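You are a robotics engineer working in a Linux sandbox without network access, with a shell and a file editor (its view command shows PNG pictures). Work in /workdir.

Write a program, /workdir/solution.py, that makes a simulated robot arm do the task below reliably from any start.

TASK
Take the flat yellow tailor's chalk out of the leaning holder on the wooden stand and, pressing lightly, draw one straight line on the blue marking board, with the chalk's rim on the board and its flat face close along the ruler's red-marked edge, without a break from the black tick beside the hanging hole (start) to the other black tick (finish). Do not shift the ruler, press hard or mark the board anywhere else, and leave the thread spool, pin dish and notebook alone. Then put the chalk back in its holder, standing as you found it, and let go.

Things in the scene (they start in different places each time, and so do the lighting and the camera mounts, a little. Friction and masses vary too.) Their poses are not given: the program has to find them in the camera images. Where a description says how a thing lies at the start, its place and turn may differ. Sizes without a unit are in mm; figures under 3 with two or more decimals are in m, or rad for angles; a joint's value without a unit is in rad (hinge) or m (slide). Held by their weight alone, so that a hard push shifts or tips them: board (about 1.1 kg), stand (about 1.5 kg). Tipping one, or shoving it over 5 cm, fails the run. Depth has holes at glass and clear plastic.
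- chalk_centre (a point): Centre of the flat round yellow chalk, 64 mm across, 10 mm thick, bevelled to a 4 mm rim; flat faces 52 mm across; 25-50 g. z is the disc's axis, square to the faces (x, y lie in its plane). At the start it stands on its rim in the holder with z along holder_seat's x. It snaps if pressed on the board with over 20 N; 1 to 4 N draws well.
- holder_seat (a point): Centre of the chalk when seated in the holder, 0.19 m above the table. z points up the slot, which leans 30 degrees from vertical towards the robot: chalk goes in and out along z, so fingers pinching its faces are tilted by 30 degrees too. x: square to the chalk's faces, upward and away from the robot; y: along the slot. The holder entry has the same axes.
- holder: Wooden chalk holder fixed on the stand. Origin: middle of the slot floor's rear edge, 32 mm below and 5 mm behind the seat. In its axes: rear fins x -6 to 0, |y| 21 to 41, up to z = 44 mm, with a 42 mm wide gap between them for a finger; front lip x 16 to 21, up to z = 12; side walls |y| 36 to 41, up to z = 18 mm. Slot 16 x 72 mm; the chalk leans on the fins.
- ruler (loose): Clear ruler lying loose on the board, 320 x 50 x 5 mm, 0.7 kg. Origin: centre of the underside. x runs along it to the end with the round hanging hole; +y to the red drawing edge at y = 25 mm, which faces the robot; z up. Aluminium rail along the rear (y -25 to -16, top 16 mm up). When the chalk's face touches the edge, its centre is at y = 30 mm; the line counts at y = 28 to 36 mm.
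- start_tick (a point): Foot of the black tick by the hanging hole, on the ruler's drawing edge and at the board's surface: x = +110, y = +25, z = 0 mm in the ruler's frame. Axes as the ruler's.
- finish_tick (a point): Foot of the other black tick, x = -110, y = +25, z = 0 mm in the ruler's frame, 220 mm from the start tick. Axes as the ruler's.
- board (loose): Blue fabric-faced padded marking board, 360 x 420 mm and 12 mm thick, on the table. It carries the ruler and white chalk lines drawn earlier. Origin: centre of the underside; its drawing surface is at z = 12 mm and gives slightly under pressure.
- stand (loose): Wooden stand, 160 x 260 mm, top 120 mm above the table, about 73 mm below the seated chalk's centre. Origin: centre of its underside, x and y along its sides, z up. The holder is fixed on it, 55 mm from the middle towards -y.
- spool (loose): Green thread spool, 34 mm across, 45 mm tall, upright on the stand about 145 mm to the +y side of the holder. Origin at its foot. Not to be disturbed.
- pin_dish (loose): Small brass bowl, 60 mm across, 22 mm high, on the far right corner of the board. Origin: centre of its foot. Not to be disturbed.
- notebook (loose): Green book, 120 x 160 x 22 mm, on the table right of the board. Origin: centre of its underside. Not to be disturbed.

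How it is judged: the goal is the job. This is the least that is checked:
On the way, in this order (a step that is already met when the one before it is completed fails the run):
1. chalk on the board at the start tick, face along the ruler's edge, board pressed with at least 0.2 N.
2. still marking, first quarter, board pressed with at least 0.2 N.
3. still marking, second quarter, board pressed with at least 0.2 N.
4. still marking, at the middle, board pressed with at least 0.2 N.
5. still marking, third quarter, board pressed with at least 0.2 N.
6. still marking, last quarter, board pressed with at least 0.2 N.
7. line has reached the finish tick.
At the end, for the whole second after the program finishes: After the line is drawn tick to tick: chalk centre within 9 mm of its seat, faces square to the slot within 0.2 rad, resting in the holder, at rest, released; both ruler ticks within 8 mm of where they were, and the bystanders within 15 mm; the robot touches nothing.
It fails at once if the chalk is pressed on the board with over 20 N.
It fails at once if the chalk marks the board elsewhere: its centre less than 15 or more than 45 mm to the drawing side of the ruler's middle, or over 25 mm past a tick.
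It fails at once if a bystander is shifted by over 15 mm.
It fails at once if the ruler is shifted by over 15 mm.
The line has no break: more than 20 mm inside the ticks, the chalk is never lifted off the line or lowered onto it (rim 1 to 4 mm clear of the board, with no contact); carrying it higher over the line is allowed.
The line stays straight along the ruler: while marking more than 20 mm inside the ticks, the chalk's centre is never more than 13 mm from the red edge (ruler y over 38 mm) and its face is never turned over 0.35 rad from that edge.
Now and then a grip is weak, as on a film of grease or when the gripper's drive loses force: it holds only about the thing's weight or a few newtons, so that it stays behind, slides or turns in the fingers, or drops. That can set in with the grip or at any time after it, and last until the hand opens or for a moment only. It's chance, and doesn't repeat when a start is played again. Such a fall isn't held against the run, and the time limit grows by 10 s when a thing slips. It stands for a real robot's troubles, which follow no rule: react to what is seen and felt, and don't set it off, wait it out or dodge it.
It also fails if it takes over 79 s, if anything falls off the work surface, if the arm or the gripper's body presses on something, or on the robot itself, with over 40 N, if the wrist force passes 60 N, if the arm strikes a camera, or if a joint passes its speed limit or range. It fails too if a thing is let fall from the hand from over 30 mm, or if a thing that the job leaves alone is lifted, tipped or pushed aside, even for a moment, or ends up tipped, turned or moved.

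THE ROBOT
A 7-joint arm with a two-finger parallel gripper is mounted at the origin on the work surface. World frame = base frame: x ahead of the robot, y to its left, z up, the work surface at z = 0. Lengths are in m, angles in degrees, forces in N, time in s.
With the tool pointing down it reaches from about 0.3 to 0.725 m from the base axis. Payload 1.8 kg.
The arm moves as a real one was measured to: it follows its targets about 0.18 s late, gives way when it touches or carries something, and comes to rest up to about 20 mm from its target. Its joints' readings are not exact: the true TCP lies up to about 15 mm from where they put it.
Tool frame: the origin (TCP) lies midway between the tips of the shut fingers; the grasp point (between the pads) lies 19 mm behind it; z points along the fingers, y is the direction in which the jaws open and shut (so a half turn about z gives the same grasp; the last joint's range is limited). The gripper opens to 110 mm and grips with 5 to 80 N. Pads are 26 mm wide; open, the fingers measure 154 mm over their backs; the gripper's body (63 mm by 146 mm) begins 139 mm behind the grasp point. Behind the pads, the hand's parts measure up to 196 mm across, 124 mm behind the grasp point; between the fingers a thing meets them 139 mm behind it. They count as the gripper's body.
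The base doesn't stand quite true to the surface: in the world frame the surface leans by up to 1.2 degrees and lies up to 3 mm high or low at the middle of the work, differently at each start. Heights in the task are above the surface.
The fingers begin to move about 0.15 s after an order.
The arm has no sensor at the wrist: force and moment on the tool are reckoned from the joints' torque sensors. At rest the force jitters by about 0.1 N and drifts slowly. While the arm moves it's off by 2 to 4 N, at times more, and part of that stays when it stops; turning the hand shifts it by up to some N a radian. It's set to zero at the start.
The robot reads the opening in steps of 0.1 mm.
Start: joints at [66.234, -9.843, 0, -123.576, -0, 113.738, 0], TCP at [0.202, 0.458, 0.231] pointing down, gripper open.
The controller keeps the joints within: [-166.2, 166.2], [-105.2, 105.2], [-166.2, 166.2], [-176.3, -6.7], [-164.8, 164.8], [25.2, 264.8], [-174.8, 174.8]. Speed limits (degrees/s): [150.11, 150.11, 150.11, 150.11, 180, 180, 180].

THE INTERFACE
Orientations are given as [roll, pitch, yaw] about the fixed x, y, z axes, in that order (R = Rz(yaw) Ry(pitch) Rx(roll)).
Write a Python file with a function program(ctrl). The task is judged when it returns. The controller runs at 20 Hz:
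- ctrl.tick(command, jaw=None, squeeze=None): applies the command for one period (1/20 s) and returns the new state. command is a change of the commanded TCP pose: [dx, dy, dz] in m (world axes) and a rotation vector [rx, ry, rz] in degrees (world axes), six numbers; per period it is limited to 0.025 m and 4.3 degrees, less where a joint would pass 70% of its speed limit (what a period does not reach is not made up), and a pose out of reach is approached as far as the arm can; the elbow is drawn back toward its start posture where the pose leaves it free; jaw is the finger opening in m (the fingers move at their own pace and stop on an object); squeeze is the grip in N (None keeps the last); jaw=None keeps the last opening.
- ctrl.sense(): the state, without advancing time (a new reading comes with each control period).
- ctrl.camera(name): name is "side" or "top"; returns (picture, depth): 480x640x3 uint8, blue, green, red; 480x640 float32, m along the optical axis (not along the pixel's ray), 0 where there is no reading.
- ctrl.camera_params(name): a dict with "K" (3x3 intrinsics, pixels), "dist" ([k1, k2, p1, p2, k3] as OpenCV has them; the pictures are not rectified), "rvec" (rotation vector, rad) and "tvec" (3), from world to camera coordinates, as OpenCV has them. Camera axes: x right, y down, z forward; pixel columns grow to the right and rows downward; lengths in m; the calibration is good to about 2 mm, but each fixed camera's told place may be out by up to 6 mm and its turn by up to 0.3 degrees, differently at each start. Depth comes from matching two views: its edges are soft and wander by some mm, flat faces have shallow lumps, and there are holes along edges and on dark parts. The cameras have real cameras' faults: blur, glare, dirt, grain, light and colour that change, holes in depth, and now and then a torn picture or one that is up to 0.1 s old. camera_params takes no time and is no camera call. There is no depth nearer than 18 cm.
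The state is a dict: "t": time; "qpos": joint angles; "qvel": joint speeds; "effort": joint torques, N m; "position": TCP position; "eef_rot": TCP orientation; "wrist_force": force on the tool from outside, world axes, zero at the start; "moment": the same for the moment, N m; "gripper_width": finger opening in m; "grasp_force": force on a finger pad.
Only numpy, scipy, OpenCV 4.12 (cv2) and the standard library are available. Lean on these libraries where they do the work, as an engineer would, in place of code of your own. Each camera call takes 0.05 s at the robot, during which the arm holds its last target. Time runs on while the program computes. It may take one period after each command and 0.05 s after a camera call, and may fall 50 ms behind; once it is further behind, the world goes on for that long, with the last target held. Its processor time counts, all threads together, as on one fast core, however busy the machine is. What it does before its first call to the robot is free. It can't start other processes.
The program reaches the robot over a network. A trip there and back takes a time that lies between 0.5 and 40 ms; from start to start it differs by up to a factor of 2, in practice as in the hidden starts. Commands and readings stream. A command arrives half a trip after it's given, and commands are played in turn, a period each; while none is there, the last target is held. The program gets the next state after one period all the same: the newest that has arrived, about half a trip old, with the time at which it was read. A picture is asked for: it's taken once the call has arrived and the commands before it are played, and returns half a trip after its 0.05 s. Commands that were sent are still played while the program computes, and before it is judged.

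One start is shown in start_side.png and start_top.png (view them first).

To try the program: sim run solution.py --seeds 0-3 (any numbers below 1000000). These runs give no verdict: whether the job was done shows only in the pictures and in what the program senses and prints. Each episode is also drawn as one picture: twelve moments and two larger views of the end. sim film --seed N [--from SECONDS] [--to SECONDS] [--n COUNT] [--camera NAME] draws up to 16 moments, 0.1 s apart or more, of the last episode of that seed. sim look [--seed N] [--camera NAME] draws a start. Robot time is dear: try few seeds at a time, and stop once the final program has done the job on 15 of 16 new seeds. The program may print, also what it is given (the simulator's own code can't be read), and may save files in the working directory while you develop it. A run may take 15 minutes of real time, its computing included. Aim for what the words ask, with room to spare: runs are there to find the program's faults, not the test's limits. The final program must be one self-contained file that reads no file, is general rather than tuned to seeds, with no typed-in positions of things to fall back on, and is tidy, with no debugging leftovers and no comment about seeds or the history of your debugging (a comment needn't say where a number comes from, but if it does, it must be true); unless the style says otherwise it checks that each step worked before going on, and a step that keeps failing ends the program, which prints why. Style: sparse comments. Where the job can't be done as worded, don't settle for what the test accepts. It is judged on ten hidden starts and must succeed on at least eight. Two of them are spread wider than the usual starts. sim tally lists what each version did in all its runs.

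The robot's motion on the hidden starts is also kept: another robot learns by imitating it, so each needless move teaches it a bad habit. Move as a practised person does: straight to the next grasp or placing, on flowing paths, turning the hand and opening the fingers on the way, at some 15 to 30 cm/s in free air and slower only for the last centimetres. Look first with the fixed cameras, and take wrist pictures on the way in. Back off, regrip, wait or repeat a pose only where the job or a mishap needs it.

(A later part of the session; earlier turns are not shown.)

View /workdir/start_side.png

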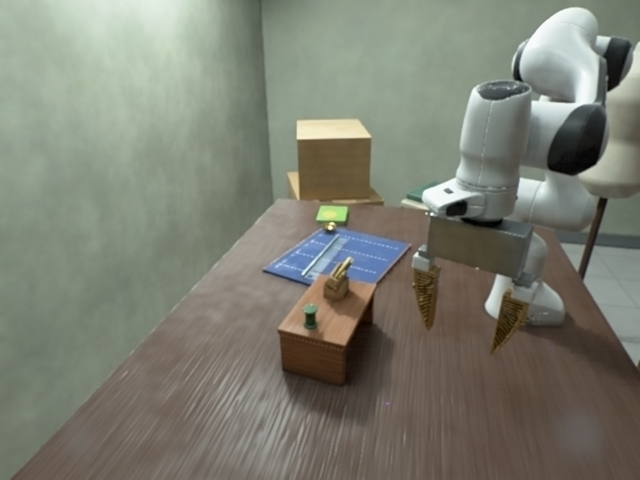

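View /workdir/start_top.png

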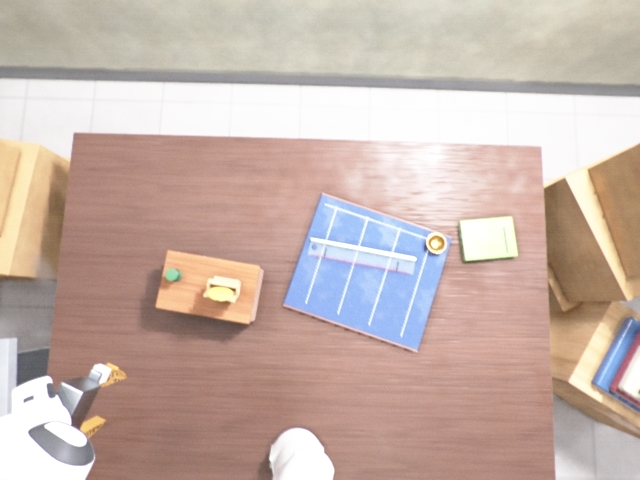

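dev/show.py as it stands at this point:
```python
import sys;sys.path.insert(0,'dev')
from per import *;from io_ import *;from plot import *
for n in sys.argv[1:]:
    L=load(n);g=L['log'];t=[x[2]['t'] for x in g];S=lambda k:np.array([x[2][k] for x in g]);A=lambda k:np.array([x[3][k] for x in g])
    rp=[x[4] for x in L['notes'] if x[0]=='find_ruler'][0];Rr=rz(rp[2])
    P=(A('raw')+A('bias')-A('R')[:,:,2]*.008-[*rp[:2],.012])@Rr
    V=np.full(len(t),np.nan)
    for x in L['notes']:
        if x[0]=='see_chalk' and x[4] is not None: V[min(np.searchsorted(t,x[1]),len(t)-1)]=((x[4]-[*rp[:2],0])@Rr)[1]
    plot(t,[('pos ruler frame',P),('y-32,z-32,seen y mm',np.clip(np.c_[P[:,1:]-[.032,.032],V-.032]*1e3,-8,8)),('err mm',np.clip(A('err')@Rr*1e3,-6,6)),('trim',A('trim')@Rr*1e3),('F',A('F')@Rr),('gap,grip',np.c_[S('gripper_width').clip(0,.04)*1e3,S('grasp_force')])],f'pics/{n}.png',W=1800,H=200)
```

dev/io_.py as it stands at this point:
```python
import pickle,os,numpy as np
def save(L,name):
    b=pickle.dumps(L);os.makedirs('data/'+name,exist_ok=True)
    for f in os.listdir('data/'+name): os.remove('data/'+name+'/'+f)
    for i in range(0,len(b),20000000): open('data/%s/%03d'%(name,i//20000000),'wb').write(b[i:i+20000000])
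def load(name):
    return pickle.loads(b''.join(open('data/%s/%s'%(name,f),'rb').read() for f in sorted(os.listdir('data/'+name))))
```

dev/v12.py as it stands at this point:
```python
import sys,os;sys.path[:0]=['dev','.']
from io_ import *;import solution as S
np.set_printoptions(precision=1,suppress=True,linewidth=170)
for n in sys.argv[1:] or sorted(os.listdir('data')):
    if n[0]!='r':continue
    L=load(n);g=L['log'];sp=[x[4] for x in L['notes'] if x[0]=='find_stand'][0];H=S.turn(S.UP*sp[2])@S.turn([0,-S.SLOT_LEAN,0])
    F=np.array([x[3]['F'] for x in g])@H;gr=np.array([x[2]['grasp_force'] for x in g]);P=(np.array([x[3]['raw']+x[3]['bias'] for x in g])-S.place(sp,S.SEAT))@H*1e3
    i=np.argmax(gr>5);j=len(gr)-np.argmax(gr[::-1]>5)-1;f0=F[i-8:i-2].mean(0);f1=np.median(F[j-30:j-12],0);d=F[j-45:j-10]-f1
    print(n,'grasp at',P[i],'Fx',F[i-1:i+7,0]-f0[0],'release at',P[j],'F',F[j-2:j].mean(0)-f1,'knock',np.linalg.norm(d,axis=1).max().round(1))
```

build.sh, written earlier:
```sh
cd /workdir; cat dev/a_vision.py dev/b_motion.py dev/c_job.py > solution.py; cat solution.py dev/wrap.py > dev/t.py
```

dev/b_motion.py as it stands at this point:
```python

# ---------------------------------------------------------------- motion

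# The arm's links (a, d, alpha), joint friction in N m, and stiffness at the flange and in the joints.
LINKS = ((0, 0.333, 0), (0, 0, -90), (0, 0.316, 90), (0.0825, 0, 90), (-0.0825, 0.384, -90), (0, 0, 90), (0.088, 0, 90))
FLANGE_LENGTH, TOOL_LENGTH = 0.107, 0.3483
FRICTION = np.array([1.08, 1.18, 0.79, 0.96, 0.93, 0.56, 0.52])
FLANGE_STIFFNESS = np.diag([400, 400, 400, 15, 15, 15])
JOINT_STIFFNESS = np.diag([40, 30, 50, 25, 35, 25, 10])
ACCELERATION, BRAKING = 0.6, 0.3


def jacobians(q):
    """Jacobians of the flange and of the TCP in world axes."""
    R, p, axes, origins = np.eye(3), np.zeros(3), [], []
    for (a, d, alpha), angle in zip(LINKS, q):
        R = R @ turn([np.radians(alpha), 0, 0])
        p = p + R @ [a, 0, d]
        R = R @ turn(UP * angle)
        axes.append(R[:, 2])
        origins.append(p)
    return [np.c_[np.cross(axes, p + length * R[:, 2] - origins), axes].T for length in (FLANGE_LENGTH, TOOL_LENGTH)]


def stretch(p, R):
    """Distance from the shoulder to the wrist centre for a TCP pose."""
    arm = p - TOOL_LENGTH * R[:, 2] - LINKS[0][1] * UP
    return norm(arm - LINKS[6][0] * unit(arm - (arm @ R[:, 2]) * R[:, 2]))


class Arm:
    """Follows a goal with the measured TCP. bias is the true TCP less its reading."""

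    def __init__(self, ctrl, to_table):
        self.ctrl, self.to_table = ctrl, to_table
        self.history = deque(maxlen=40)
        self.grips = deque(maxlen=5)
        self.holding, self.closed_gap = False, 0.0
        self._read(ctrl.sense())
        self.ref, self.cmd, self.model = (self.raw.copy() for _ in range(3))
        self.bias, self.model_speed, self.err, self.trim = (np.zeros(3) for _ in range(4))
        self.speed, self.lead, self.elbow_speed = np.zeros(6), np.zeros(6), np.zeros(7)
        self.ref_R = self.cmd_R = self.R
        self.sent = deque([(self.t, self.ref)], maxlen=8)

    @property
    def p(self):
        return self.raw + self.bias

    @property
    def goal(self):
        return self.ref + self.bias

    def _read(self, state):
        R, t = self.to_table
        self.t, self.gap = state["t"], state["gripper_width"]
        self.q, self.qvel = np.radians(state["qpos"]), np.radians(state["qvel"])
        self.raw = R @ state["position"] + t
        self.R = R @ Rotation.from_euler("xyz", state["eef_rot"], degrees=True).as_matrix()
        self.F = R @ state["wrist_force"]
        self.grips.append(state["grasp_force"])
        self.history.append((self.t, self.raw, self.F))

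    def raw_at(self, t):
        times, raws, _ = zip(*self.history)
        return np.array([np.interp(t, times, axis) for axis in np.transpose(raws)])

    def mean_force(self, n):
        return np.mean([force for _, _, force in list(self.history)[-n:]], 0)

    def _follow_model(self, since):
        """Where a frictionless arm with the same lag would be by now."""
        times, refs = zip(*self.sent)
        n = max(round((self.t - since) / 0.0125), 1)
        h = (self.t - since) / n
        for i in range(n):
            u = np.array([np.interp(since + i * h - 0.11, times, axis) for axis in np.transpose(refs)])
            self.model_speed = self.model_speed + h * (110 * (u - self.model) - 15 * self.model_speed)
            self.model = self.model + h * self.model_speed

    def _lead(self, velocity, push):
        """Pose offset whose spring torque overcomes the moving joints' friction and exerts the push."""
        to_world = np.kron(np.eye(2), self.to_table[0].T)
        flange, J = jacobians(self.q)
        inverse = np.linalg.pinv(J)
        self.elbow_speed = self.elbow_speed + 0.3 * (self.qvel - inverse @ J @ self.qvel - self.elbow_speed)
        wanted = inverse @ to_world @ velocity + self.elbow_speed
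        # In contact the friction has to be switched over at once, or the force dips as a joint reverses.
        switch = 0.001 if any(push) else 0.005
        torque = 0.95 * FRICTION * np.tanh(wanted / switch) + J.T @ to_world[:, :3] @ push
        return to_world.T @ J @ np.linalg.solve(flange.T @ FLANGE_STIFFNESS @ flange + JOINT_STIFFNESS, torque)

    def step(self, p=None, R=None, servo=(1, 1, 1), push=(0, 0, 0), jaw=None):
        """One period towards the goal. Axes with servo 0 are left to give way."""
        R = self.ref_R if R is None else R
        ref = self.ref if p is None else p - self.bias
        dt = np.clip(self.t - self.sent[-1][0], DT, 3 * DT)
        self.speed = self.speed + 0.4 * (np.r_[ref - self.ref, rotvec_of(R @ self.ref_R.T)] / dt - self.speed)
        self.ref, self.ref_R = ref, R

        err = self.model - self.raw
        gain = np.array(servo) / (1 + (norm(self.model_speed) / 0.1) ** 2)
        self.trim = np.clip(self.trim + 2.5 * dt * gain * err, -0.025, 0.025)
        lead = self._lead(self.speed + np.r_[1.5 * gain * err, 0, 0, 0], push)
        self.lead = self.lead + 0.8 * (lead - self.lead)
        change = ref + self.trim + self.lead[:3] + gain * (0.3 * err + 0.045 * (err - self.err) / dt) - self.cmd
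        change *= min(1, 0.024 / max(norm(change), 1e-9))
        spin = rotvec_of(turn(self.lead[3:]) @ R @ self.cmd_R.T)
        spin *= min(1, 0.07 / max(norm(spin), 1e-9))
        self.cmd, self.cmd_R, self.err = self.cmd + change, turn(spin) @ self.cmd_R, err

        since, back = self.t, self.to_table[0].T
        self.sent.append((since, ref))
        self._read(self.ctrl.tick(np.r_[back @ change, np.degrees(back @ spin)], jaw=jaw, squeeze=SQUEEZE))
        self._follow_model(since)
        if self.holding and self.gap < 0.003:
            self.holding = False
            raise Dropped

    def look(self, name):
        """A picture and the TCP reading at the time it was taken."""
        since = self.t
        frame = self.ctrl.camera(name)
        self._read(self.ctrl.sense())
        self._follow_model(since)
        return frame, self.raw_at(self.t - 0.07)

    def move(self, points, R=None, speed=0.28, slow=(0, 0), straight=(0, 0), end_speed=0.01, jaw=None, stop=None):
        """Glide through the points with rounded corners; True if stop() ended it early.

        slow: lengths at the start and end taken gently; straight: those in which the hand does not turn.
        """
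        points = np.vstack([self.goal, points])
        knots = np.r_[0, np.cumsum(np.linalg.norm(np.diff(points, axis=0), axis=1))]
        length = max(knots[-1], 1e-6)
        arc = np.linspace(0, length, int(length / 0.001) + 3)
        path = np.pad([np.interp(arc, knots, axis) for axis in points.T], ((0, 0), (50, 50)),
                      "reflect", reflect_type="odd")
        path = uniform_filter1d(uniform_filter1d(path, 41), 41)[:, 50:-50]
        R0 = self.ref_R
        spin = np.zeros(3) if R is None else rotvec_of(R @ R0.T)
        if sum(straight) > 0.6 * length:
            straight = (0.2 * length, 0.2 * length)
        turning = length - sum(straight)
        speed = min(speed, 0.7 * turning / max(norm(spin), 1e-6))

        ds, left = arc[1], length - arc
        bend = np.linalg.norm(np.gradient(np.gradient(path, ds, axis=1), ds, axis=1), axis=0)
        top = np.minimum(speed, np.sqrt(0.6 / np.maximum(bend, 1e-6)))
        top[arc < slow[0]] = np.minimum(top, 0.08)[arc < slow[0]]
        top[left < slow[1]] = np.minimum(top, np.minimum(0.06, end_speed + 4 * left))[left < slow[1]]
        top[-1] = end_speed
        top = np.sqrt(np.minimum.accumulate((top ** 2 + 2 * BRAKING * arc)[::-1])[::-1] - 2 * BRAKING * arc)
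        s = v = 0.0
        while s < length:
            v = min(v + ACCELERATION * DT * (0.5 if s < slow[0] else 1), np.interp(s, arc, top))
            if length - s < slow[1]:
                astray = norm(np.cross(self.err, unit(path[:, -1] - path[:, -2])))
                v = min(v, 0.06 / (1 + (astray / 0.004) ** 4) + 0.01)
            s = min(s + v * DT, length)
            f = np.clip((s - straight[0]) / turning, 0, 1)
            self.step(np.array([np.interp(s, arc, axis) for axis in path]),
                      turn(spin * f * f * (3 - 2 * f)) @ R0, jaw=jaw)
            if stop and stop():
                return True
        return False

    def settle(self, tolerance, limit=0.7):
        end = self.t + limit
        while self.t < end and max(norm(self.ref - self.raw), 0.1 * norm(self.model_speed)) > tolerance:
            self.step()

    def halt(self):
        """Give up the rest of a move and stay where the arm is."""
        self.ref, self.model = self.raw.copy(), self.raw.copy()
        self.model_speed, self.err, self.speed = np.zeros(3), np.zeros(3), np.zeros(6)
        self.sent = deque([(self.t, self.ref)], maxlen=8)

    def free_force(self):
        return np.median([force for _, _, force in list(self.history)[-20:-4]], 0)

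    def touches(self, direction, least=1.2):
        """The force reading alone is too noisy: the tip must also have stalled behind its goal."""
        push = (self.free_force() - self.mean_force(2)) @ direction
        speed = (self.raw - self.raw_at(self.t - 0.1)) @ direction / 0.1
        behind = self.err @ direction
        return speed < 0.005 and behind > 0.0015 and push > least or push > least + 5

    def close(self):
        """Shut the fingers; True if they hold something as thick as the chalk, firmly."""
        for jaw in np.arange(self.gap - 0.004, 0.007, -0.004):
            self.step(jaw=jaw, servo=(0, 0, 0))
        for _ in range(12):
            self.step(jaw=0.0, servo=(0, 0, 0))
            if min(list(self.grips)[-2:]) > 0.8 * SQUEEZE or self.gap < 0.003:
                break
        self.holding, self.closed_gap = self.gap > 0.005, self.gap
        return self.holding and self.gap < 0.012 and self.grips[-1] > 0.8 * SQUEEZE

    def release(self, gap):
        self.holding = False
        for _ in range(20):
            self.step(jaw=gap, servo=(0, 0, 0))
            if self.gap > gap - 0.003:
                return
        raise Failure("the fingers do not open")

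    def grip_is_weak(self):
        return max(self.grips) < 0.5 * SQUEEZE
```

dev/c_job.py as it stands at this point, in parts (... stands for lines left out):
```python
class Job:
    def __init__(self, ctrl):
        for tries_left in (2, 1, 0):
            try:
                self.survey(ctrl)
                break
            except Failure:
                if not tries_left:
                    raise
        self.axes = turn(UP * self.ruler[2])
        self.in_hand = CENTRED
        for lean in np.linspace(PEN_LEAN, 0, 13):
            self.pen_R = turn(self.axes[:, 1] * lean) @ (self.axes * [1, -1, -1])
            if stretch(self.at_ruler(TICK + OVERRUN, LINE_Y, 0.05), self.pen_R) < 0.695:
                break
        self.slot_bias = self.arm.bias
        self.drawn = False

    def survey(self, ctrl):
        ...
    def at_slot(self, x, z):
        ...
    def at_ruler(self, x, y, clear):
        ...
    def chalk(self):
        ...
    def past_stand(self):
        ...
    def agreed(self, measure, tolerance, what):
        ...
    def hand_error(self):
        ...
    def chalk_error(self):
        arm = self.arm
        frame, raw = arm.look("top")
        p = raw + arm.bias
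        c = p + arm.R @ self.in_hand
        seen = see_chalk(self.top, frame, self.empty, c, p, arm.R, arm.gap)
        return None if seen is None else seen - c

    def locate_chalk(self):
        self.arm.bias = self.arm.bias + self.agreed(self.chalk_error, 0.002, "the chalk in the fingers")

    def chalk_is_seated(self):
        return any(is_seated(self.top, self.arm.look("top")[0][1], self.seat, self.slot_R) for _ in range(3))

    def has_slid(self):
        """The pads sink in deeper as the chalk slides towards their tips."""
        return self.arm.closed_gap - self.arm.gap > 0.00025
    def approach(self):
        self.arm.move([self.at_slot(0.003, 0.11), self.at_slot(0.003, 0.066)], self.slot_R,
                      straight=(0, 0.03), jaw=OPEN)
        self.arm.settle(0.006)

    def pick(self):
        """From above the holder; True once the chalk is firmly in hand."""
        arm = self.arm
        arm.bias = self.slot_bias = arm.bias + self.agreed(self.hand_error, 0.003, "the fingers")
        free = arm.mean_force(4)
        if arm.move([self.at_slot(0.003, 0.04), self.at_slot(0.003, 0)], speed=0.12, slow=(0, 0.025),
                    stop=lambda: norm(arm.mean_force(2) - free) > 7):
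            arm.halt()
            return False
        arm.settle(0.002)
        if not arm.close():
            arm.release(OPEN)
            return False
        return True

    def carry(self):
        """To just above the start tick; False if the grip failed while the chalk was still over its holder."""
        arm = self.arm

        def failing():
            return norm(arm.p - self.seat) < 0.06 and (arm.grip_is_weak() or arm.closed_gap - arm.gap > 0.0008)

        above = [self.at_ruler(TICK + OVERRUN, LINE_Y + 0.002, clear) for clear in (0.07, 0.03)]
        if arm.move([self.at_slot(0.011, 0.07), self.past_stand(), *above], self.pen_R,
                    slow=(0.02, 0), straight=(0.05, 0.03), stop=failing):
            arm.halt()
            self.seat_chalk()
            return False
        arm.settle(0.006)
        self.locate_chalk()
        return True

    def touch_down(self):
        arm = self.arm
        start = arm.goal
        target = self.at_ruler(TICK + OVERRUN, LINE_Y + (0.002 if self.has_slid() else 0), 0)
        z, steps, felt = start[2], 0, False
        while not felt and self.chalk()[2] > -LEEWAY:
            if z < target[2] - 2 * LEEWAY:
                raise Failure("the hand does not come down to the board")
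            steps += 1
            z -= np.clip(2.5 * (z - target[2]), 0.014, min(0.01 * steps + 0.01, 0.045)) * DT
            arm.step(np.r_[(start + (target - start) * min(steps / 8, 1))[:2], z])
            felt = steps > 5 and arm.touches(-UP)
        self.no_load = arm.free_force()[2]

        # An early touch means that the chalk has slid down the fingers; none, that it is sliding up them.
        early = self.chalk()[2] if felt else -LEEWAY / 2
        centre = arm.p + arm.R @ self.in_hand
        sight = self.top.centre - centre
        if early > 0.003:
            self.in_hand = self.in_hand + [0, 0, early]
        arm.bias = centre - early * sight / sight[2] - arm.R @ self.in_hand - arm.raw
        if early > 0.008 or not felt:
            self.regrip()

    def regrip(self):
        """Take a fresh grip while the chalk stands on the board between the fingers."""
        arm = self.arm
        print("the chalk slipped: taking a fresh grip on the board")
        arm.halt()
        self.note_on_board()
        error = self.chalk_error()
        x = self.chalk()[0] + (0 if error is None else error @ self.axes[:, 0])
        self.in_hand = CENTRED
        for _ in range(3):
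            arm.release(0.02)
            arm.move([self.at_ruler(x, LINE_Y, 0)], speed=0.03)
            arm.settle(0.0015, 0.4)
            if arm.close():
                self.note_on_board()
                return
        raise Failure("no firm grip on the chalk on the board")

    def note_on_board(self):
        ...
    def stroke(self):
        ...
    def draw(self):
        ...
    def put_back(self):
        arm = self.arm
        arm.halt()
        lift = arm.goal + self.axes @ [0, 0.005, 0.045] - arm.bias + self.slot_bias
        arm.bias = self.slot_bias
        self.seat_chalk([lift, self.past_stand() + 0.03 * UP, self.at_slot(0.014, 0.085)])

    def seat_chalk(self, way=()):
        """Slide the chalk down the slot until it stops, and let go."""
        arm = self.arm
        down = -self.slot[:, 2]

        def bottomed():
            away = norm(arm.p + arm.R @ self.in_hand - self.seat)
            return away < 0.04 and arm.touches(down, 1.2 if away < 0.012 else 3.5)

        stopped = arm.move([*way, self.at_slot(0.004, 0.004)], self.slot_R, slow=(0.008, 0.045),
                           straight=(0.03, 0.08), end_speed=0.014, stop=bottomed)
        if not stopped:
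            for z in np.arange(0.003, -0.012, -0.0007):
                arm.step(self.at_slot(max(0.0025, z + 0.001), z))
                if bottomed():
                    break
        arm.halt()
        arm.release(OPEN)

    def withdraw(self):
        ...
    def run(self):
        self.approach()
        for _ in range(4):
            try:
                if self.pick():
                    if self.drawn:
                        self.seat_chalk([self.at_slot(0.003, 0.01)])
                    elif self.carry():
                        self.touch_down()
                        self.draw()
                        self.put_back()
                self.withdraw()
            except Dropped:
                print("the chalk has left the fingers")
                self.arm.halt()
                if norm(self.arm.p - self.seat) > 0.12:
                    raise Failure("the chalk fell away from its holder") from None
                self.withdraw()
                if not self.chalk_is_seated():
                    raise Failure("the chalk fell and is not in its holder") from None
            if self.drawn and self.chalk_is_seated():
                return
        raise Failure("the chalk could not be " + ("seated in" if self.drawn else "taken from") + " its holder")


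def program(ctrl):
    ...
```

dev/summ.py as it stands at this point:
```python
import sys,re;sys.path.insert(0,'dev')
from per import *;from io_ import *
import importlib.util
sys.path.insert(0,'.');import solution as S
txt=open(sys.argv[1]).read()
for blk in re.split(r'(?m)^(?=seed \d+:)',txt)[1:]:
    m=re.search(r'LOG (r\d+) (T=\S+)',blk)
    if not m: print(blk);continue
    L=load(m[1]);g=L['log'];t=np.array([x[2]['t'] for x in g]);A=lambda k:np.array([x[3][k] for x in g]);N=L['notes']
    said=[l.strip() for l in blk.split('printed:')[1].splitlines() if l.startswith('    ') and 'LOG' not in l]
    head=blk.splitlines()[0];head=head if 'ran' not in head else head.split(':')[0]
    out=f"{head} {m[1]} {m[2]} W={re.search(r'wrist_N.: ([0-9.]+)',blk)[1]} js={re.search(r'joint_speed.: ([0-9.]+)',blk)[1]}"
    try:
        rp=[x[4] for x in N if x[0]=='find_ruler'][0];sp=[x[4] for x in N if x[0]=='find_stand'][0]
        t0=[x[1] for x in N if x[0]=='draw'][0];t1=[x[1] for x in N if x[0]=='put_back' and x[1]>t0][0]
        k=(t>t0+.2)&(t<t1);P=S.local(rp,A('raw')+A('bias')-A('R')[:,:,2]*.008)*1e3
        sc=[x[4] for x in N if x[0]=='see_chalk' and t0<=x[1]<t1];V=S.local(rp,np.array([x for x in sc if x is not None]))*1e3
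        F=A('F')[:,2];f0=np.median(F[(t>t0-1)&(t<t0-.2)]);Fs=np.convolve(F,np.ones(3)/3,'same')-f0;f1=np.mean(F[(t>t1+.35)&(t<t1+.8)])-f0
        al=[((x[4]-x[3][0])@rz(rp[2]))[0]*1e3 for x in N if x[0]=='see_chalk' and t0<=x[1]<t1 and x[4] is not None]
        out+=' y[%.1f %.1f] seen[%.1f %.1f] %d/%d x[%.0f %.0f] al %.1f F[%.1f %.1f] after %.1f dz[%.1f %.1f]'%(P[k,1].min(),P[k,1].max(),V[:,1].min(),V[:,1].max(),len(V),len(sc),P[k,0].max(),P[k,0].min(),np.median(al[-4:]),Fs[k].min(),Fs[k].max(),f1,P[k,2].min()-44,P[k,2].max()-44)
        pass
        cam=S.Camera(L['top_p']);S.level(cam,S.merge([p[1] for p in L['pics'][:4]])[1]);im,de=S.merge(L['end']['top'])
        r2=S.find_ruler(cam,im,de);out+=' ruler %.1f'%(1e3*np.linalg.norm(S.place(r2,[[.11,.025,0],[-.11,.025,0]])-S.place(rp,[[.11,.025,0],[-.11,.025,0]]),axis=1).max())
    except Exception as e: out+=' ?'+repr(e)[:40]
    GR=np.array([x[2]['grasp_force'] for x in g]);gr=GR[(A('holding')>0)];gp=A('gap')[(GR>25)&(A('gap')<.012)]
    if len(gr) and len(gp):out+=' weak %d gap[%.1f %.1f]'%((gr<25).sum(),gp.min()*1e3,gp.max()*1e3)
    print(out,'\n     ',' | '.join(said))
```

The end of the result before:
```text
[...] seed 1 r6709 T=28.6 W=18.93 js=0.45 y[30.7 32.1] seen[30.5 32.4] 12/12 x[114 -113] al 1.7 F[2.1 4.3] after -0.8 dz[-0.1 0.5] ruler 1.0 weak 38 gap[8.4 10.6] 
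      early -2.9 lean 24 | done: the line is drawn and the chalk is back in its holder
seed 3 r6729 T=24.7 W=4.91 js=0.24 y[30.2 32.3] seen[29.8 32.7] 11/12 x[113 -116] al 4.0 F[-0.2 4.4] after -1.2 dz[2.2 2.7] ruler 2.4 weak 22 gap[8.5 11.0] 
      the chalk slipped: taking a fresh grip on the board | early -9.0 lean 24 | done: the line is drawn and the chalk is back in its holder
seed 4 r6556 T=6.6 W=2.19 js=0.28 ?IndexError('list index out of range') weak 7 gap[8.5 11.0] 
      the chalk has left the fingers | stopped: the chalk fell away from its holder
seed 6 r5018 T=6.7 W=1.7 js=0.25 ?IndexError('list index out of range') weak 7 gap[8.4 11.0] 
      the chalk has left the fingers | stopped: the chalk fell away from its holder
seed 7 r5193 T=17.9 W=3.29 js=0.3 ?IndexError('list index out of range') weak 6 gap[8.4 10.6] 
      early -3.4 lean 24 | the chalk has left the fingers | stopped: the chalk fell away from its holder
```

```bash
cd /workdir; python3 dev/show.py r6709 r6729; ls -t pics | head -12; python3 - <<'E'
import sys;sys.path[:0]=['dev']
from io_ import *;import cv2
cv2.imwrite('pics/a.png',np.vstack([np.hstack([load(n)['end'][c][1][0] for n in('r6556','r5018','r5193')]) for c in('top','side')]))
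E
```

View /workdir/pics/r6709.png

View /workdir/pics/a.png

View /workdir/pics/r6729.png

```text
r6729.png
r6709.png
film_100_7.png
film_100_6.png
film_100_4.png
film_100_3.png
film_100_1.png
film_100_0.png
a.png
t2.png
t1.png
t0.png
```

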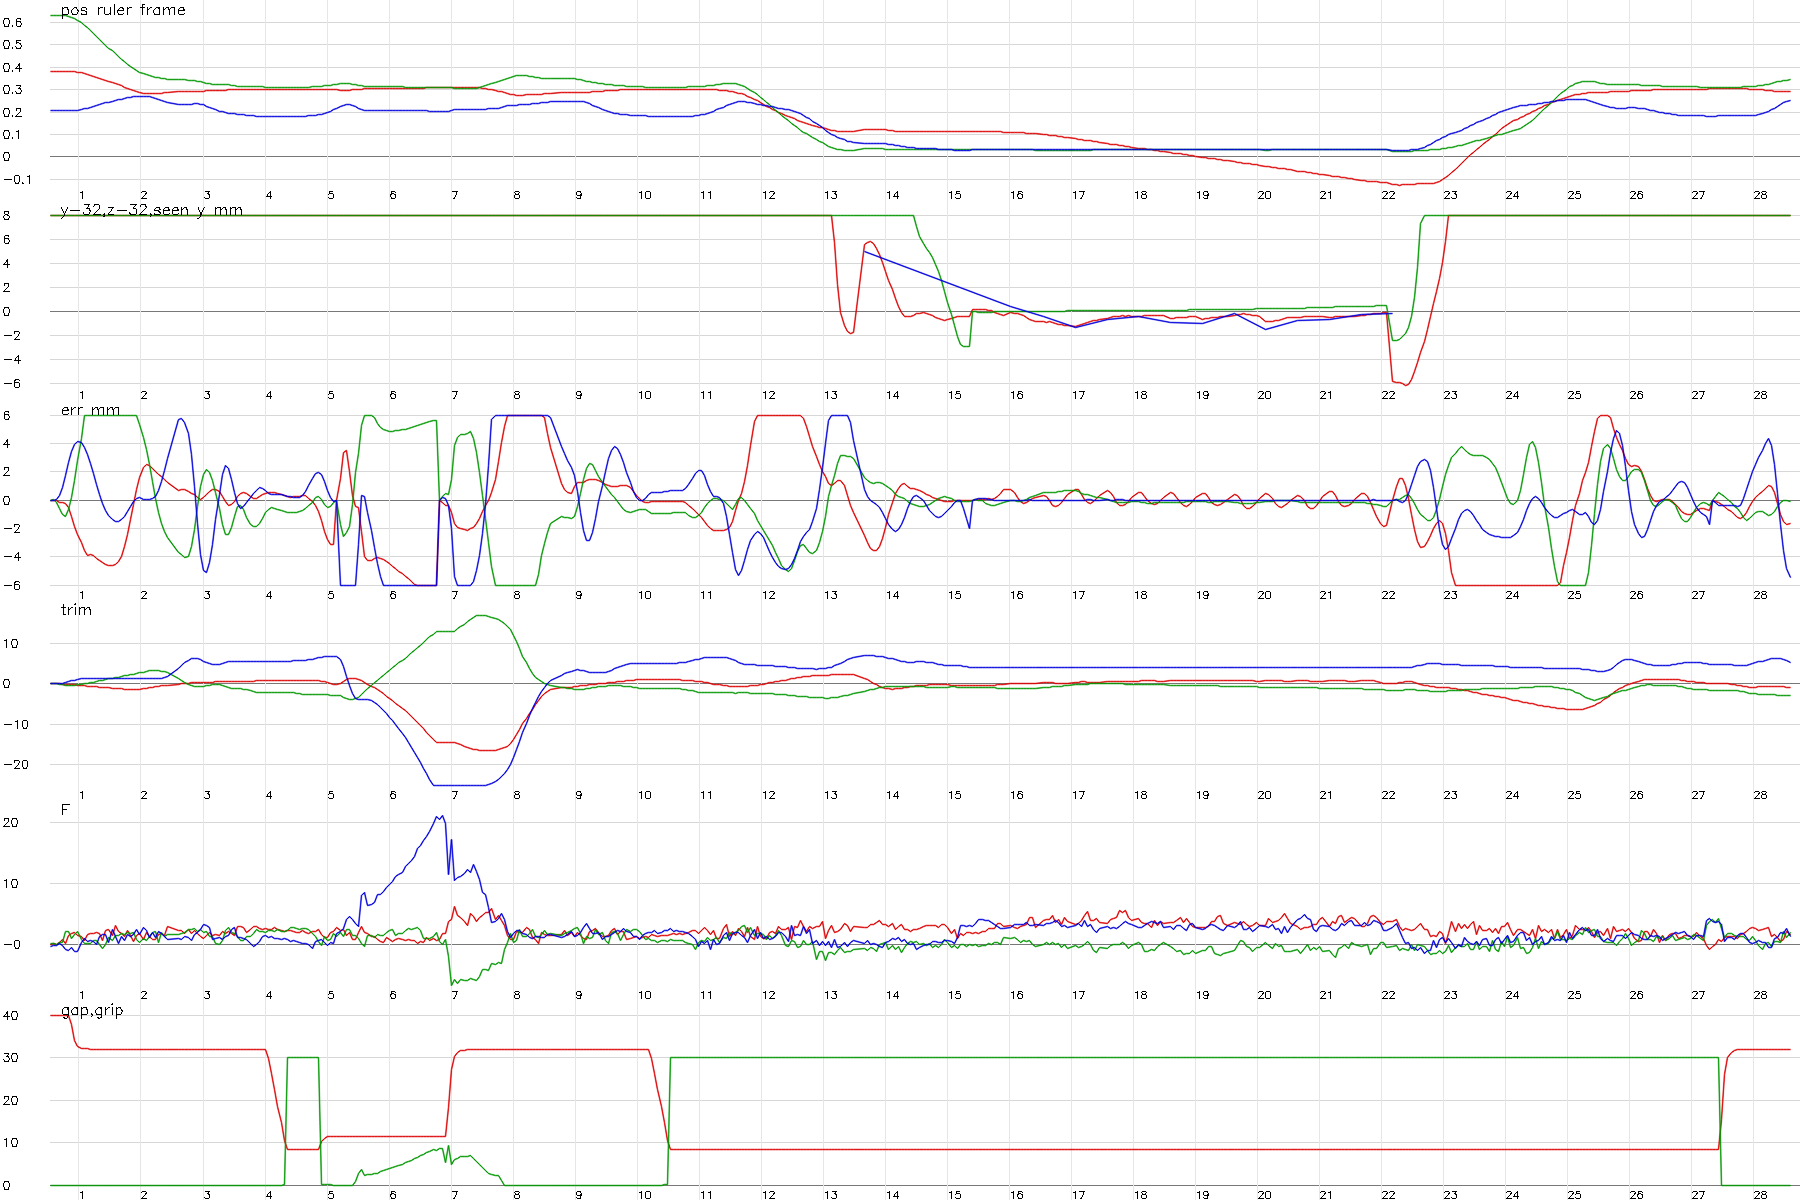

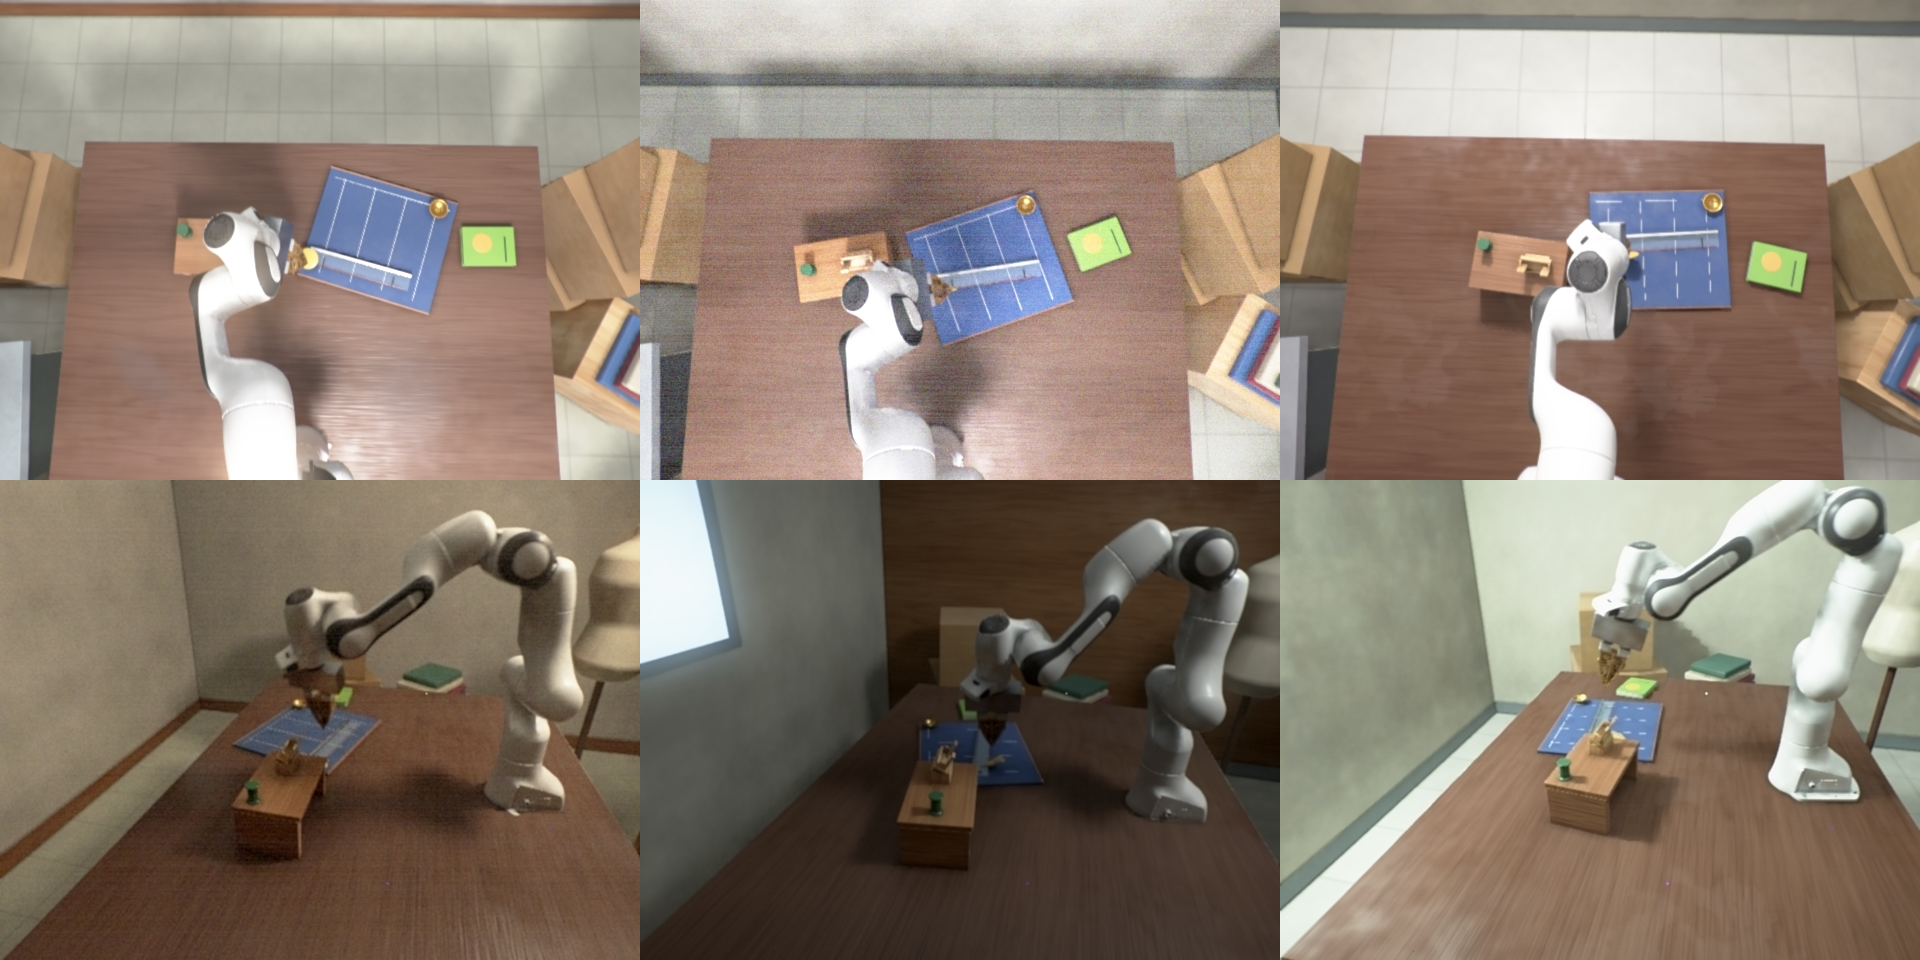

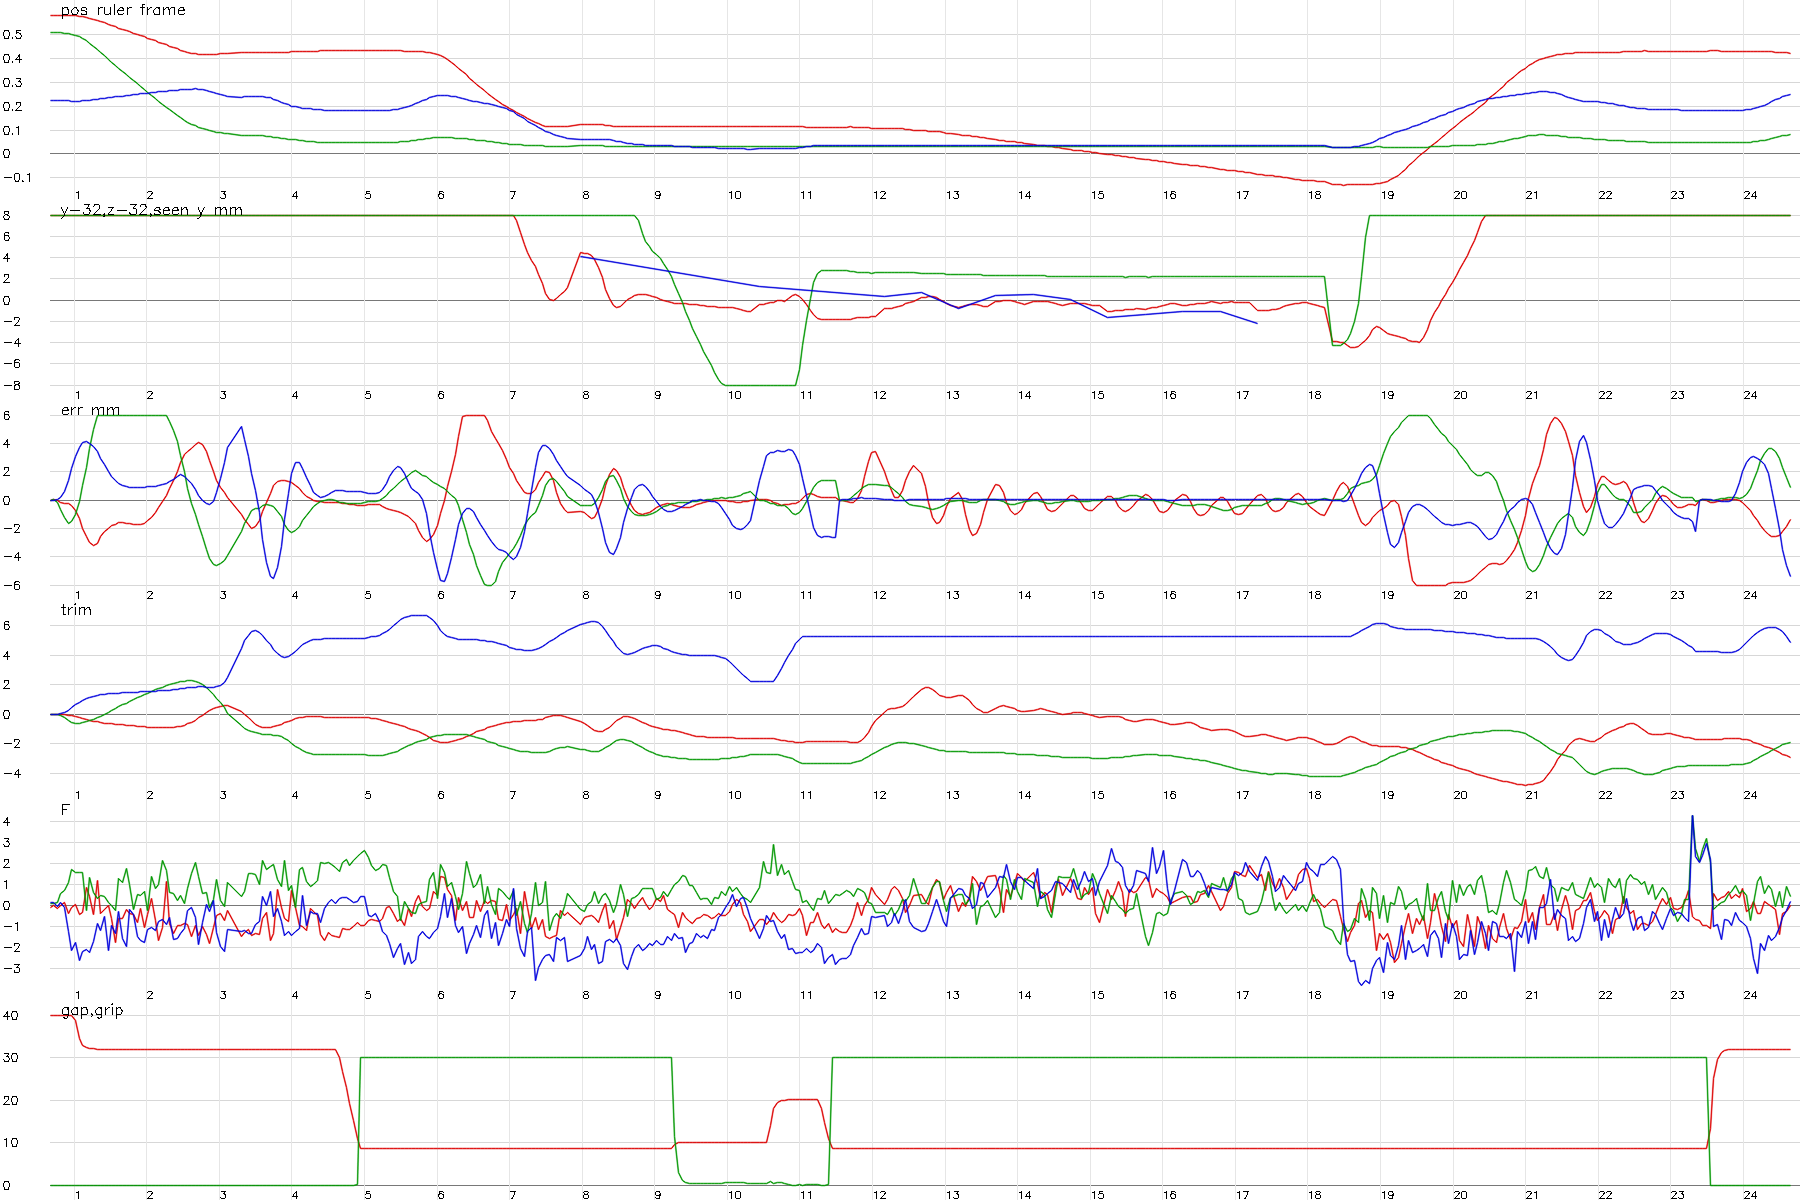

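```bash
cd /workdir; python3 - <<'E'
s=open('dev/b_motion.py').read()
s=s.replace("gain * err, -0.025, 0.025)","gain * err, -0.012, 0.012)")
s=s.replace('''    def touches(self, direction, least=1.2):
        """The force reading alone is too noisy: the tip must also have stalled behind its goal."""
        push = (self.free_force() - self.mean_force(2)) @ direction
''','''    def touches(self, direction, free, least=1.2):
        """The force reading alone is too noisy: the tip must also have stalled behind its goal."""
        push = (free - self.mean_force(2)) @ direction
''').replace('"""Give up the rest of a move and stay where the arm is."""','"""Stay where the arm has been stopped."""')
s=s.replace("        if self.holding and self.gap < 0.003:","        if self.holding and self.gap < 0.003:")
open('dev/b_motion.py','w').write(s)
s=open('dev/c_job.py').read()
s=s.replace("arm.touches(-UP)","arm.touches(-UP, arm.free_force())")
s=s.replace('''            arm.halt()
            self.seat_chalk()
''','''            arm.settle(0.004)
            self.seat_chalk([self.at_slot(0.006, 0.6 * norm(arm.goal - self.at_slot(0, 0)))])
''')
s=s.replace("def seat_chalk(self, way=()):","def seat_chalk(self, way):")
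s=s.replace('''        down = -self.slot[:, 2]

        def bottomed():
            away = norm(arm.p + arm.R @ self.in_hand - self.seat)
            return away < 0.04 and arm.touches(down, 1.2 if away < 0.012 else 3.5)
''','''        down, free = -self.slot[:, 2], arm.mean_force(4)

        def bottomed():
            nonlocal free
            away = norm(arm.p + arm.R @ self.in_hand - self.seat)
            if away > 0.01:
                free = free + np.clip(arm.F - free, -0.08, 0.08)
            return away < 0.045 and arm.touches(down, free, 1.2 if away < 0.012 else 3.5)
''')
s=s.replace('''        self.in_hand = CENTRED
        for _ in range(3):''','''        self.in_hand, trim = CENTRED, arm.trim
        for _ in range(3):''').replace('''                self.note_on_board()
                return''','''                self.note_on_board()
                arm.trim = trim
                return''')
s=s.replace("                self.arm.halt()\n                if norm","                self.arm.settle(0.006)\n                if norm")
s=s.replace('''    def locate_chalk(self):
        self.arm.bias = self.arm.bias + self.agreed(self.chalk_error, 0.002, "the chalk in the fingers")

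''','').replace("        self.locate_chalk()\n",'''        arm.bias = arm.bias + self.agreed(self.chalk_error, 0.002, "the chalk in the fingers")\n''')
open('dev/c_job.py','w').write(s)
s=open('dev/summ.py').read()
s=s.replace("gr=GR[","GR[:-1]=np.where(np.r_[[0]*1,A('holding')[:-2]]>0,GR[:-1],30);gr=GR[").replace("(GR>25)&(A('gap')<.012)","(GR>25)&(A('gap')<.012)&(A('holding')>0)")
open('dev/summ.py','w').write(s)
E
sh dev/build.sh; rm -rf data/g*.pk data/e1* data/s?.pk
sim run dev/t.py --seeds 100-115 > dev/o.txt; python3 dev/summ.py dev/o.txt; python3 dev/v12.py $(grep -o "LOG r[0-9]*" dev/o.txt | cut -c5-)
```

```text
seed 100 r6819 T=28.1 W=4.93 js=0.28 y[30.6 32.1] seen[30.1 32.6] 12/12 x[114 -111] al -0.4 F[1.7 3.6] after -1.8 dz[-0.3 -0.1] ruler 0.4 weak 41 gap[8.4 8.4] 
      early -5.8 lean 24 | done: the line is drawn and the chalk is back in its holder
seed 101 r3501 T=21.9 W=4.1 js=0.26 y[30.8 32.8] seen[30.3 32.5] 12/12 x[114 -112] al 0.6 F[1.2 4.3] after -1.1 dz[-0.3 1.1] ruler 0.5 weak 0 gap[8.4 8.4] 
      early -5.9 lean 24 | done: the line is drawn and the chalk is back in its holder
seed 102 r8757 T=22.3 W=4.88 js=0.29 y[31.1 32.1] seen[30.7 32.4] 13/13 x[114 -115] al 4.1 F[1.6 3.7] after -1.7 dz[-0.2 1.1] ruler 0.3 weak 0 gap[8.4 8.4] 
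      early -3.1 lean 24 | done: the line is drawn and the chalk is back in its holder
seed 103 r2627 T=22.9 W=4.98 js=0.33 y[30.3 32.1] seen[30.1 31.9] 11/12 x[114 -113] al -0.7 F[1.7 3.7] after -1.6 dz[-0.2 0.7] ruler 0.6 weak 0 gap[8.4 8.4] 
      early -2.9 lean 24 | done: the line is drawn and the chalk is back in its holder
seed 104 r5177 T=22.3 W=4.04 js=0.28 y[30.5 31.9] seen[30.6 31.7] 12/12 x[114 -114] al 2.4 F[1.3 4.2] after -1.4 dz[-0.8 -0.1] ruler 0.4 weak 0 gap[8.4 8.4] 
      early -5.3 lean 24 | done: the line is drawn and the chalk is back in its holder
seed 105 r2413 T=22.0 W=3.92 js=0.22 y[30.7 32.4] seen[30.4 33.2] 12/12 x[114 -116] al 3.8 F[0.9 4.8] after -0.8 dz[-0.3 1.9] ruler 0.5 weak 0 gap[8.4 8.4] 
      early -5.3 lean 24 | done: the line is drawn and the chalk is back in its holder
seed 106 r1991 T=28.1 W=5.63 js=0.34 y[30.3 32.0] seen[30.3 32.5] 12/12 x[114 -113] al 4.1 F[0.3 3.4] after -1.6 dz[-0.1 0.6] ruler 0.1 weak 34 gap[8.3 9.7] 
      early -4.4 lean 24 | done: the line is drawn and the chalk is back in its holder
seed 107 r1251 T=23.0 W=5.34 js=0.25 y[30.6 31.9] seen[30.6 31.8] 12/12 x[115 -110] al -1.5 F[1.8 5.2] after -1.3 dz[-0.6 0.1] ruler 0.3 weak 19 gap[8.3 9.3] 
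      early -8.7 lean 24 | done: the line is drawn and the chalk is back in its holder
seed 108 r9626 T=23.1 W=6.22 js=0.26 y[30.7 32.7] seen[30.7 33.2] 12/12 x[114 -113] al 3.4 F[1.4 4.2] after -1.6 dz[-3.4 -2.2] ruler 0.4 weak 128 gap[8.5 9.1] 
      early -7.3 lean 24 | done: the line is drawn and the chalk is back in its holder
seed 109 r7691 T=23.2 W=4.36 js=0.24 y[30.1 32.7] seen[30.7 32.4] 9/12 x[114 -109] al -3.1 F[1.0 4.3] after -1.9 dz[-0.2 1.0] ruler 0.4 weak 0 gap[8.4 8.4] 
      early -9.2 lean 24 | done: the line is drawn and the chalk is back in its holder
seed 110 r6229 T=22.0 W=5.61 js=0.29 y[30.4 32.0] seen[30.3 32.2] 12/12 x[113 -113] al 1.4 F[1.1 3.6] after -1.0 dz[-0.1 1.2] ruler 0.4 weak 0 gap[8.4 8.4] 
      early -4.3 lean 24 | done: the line is drawn and the chalk is back in its holder
seed 111 r4646 T=23.1 W=4.32 js=0.24 y[30.3 32.1] seen[30.9 32.1] 9/12 x[115 -109] al -2.8 F[1.4 3.5] after -2.3 dz[-0.3 -0.1] ruler 0.1 weak 0 gap[8.5 8.5] 
      early -7.0 lean 24 | done: the line is drawn and the chalk is back in its holder
seed 112 r4307 T=23.1 W=5.01 js=0.35 y[29.9 33.1] seen[30.0 32.0] 12/12 x[114 -112] al 1.7 F[1.7 4.2] after -1.4 dz[-0.8 -0.1] ?Failure('the ruler was not found') weak 0 gap[8.5 8.5] 
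      early -4.9 lean 24 | done: the line is drawn and the chalk is back in its holder
seed 113 r3028 T=22.0 W=3.97 js=0.3 y[30.9 31.6] seen[30.4 32.0] 12/12 x[113 -112] al -0.1 F[1.3 3.8] after -2.2 dz[-0.2 1.4] ruler 0.5 weak 0 gap[8.4 8.4] 
      early -6.1 lean 24 | done: the line is drawn and the chalk is back in its holder
seed 114 r9865 T=23.2 W=5.21 js=0.21 y[30.3 32.4] seen[30.1 32.7] 8/12 x[114 -109] al -2.4 F[0.7 5.3] after -0.8 dz[-0.4 0.4] ?Failure('the ruler was not found') weak 0 gap[8.4 8.4] 
      early -4.1 lean 24 | done: the line is drawn and the chalk is back in its holder
seed 115 r1790 T=22.6 W=5.22 js=0.26 y[30.7 32.4] seen[26.7 33.6] 11/12 x[114 -107] al -1.3 F[1.7 3.9] after -1.5 dz[-0.3 -0.1] ruler 0.2 weak 3 gap[8.2 9.9] 
      early -4.0 lean 24 | done: the line is drawn and the chalk is back in its holder
r6819 grasp at [ 3.1  0.2 -8.1] Fx [-0.  -0.1 -0.5 -0.  -0.4  0.1 -0.   0.1] release at [ 4.   0.8 -8.7] F [-0.2 -0.7  3.1] knock 1.8
r3501 grasp at [ 2.1  0.9 -8.2] Fx [ 0.3  2.4  0.5 -0.1 -0.2 -0.1 -0.2  0. ] release at [ 3.7 -0.3 -8.5] F [-0.8  1.2  3.4] knock 2.2
r8757 grasp at [ 4.   0.2 -7.6] Fx [0.4 0.3 0.3 0.2 0.3 0.6 0.1 0.3] release at [ 4.5  1.4 -7.6] F [-2.   1.   5.6] knock 2.5
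r2627 grasp at [ 2.9  0.4 -8.5] Fx [ 0.1  0.3  0.2 -0.   0.1  0.1 -0.2  0. ] release at [ 3.9  1.7 -8.7] F [-1.4 -0.5  3.6] knock 2.0
r5177 grasp at [ 2.6  0.4 -8.3] Fx [ 0.1  0.1  0.4 -0.7  0.4 -0.5 -0.6 -0.4] release at [ 3.7  0.4 -8.7] F [-0.8 -0.3  4.5] knock 2.2
r2413 grasp at [ 2.8  0.2 -8.3] Fx [0.5 0.5 0.9 0.7 0.5 0.9 0.6 0.4] release at [ 3.5  0.4 -8.7] F [-1.2 -0.7  2.5] knock 2.2
r1991 grasp at [ 2.4  0.5 -8. ] Fx [-0.4 -0.5 -0.6 -0.6 -0.6 -0.6 -0.4 -0.7] release at [ 5.   0.9 -9. ] F [-1.9 -0.7  4. ] knock 3.7
r1251 grasp at [ 3.4  0.6 -7.2] Fx [-0.5 -0.8 -1.  -0.8 -0.8 -0.8 -0.8 -0.4] release at [ 3.4  0.9 -9. ] F [-0.8 -0.2  5. ] knock 1.9
r9626 grasp at [ 3.3  0.2 -8.4] Fx [ 0.  -0.   0.  -0.3 -0.3 -0.3  0.  -0. ] release at [  4.3   1.4 -12.2] F [-0.6 -0.1  5.5] knock 2.3
r7691 grasp at [ 1.8  0.8 -8.7] Fx [-0.4 -0.3  0.6  0.1  0.2  0.2  0.5 -0.6] release at [ 3.3  0.8 -9. ] F [-1.5  0.2  2.5] knock 2.0
r6229 grasp at [ 3.9 -0.2 -7.3] Fx [0.1 0.2 0.2 0.4 0.6 0.5 0.3 0.7] release at [ 3.8  0.4 -7.1] F [-0.3 -1.5  2.3] knock 2.3
r4646 grasp at [ 2.6  0.2 -8.6] Fx [ 0.1  0.3 -0.2 -0.4 -0.3 -0.2 -0.4 -0.3] release at [ 3.8  0.5 -8.9] F [-1.4  0.8  3.4] knock 2.6
r4307 grasp at [ 2.4  0.5 -8.4] Fx [ 0.3  0.1 -0.  -0.  -0.3 -0.  -0.2 -0.2] release at [ 4.  -0.5 -8.8] F [-0.3  0.7  3.1] knock 1.8
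r3028 grasp at [ 1.6  0.1 -8.3] Fx [-0.2 -0.6  0.1  0.2  0.6  0.4 -0.  -0.8] release at [ 2.8  0.9 -8.4] F [-0.8 -0.5  2.7] knock 2.2
r9865 grasp at [ 3.6  0.2 -7.7] Fx [ 3.9  1.3  0.2 -0.6 -0.8 -0.3  0.5 -0.9] release at [ 4.4  0.8 -8.3] F [-0.  -0.2  3.9] knock 2.3
r1790 grasp at [ 2.6  0.4 -8.1] Fx [ 0.1  0.2 -0.1 -0.  -0.1  0.2 -0.3 -0.2] release at [ 4.1  0.4 -6.5] F [0.9 0.4 3.1] knock 2.5
```

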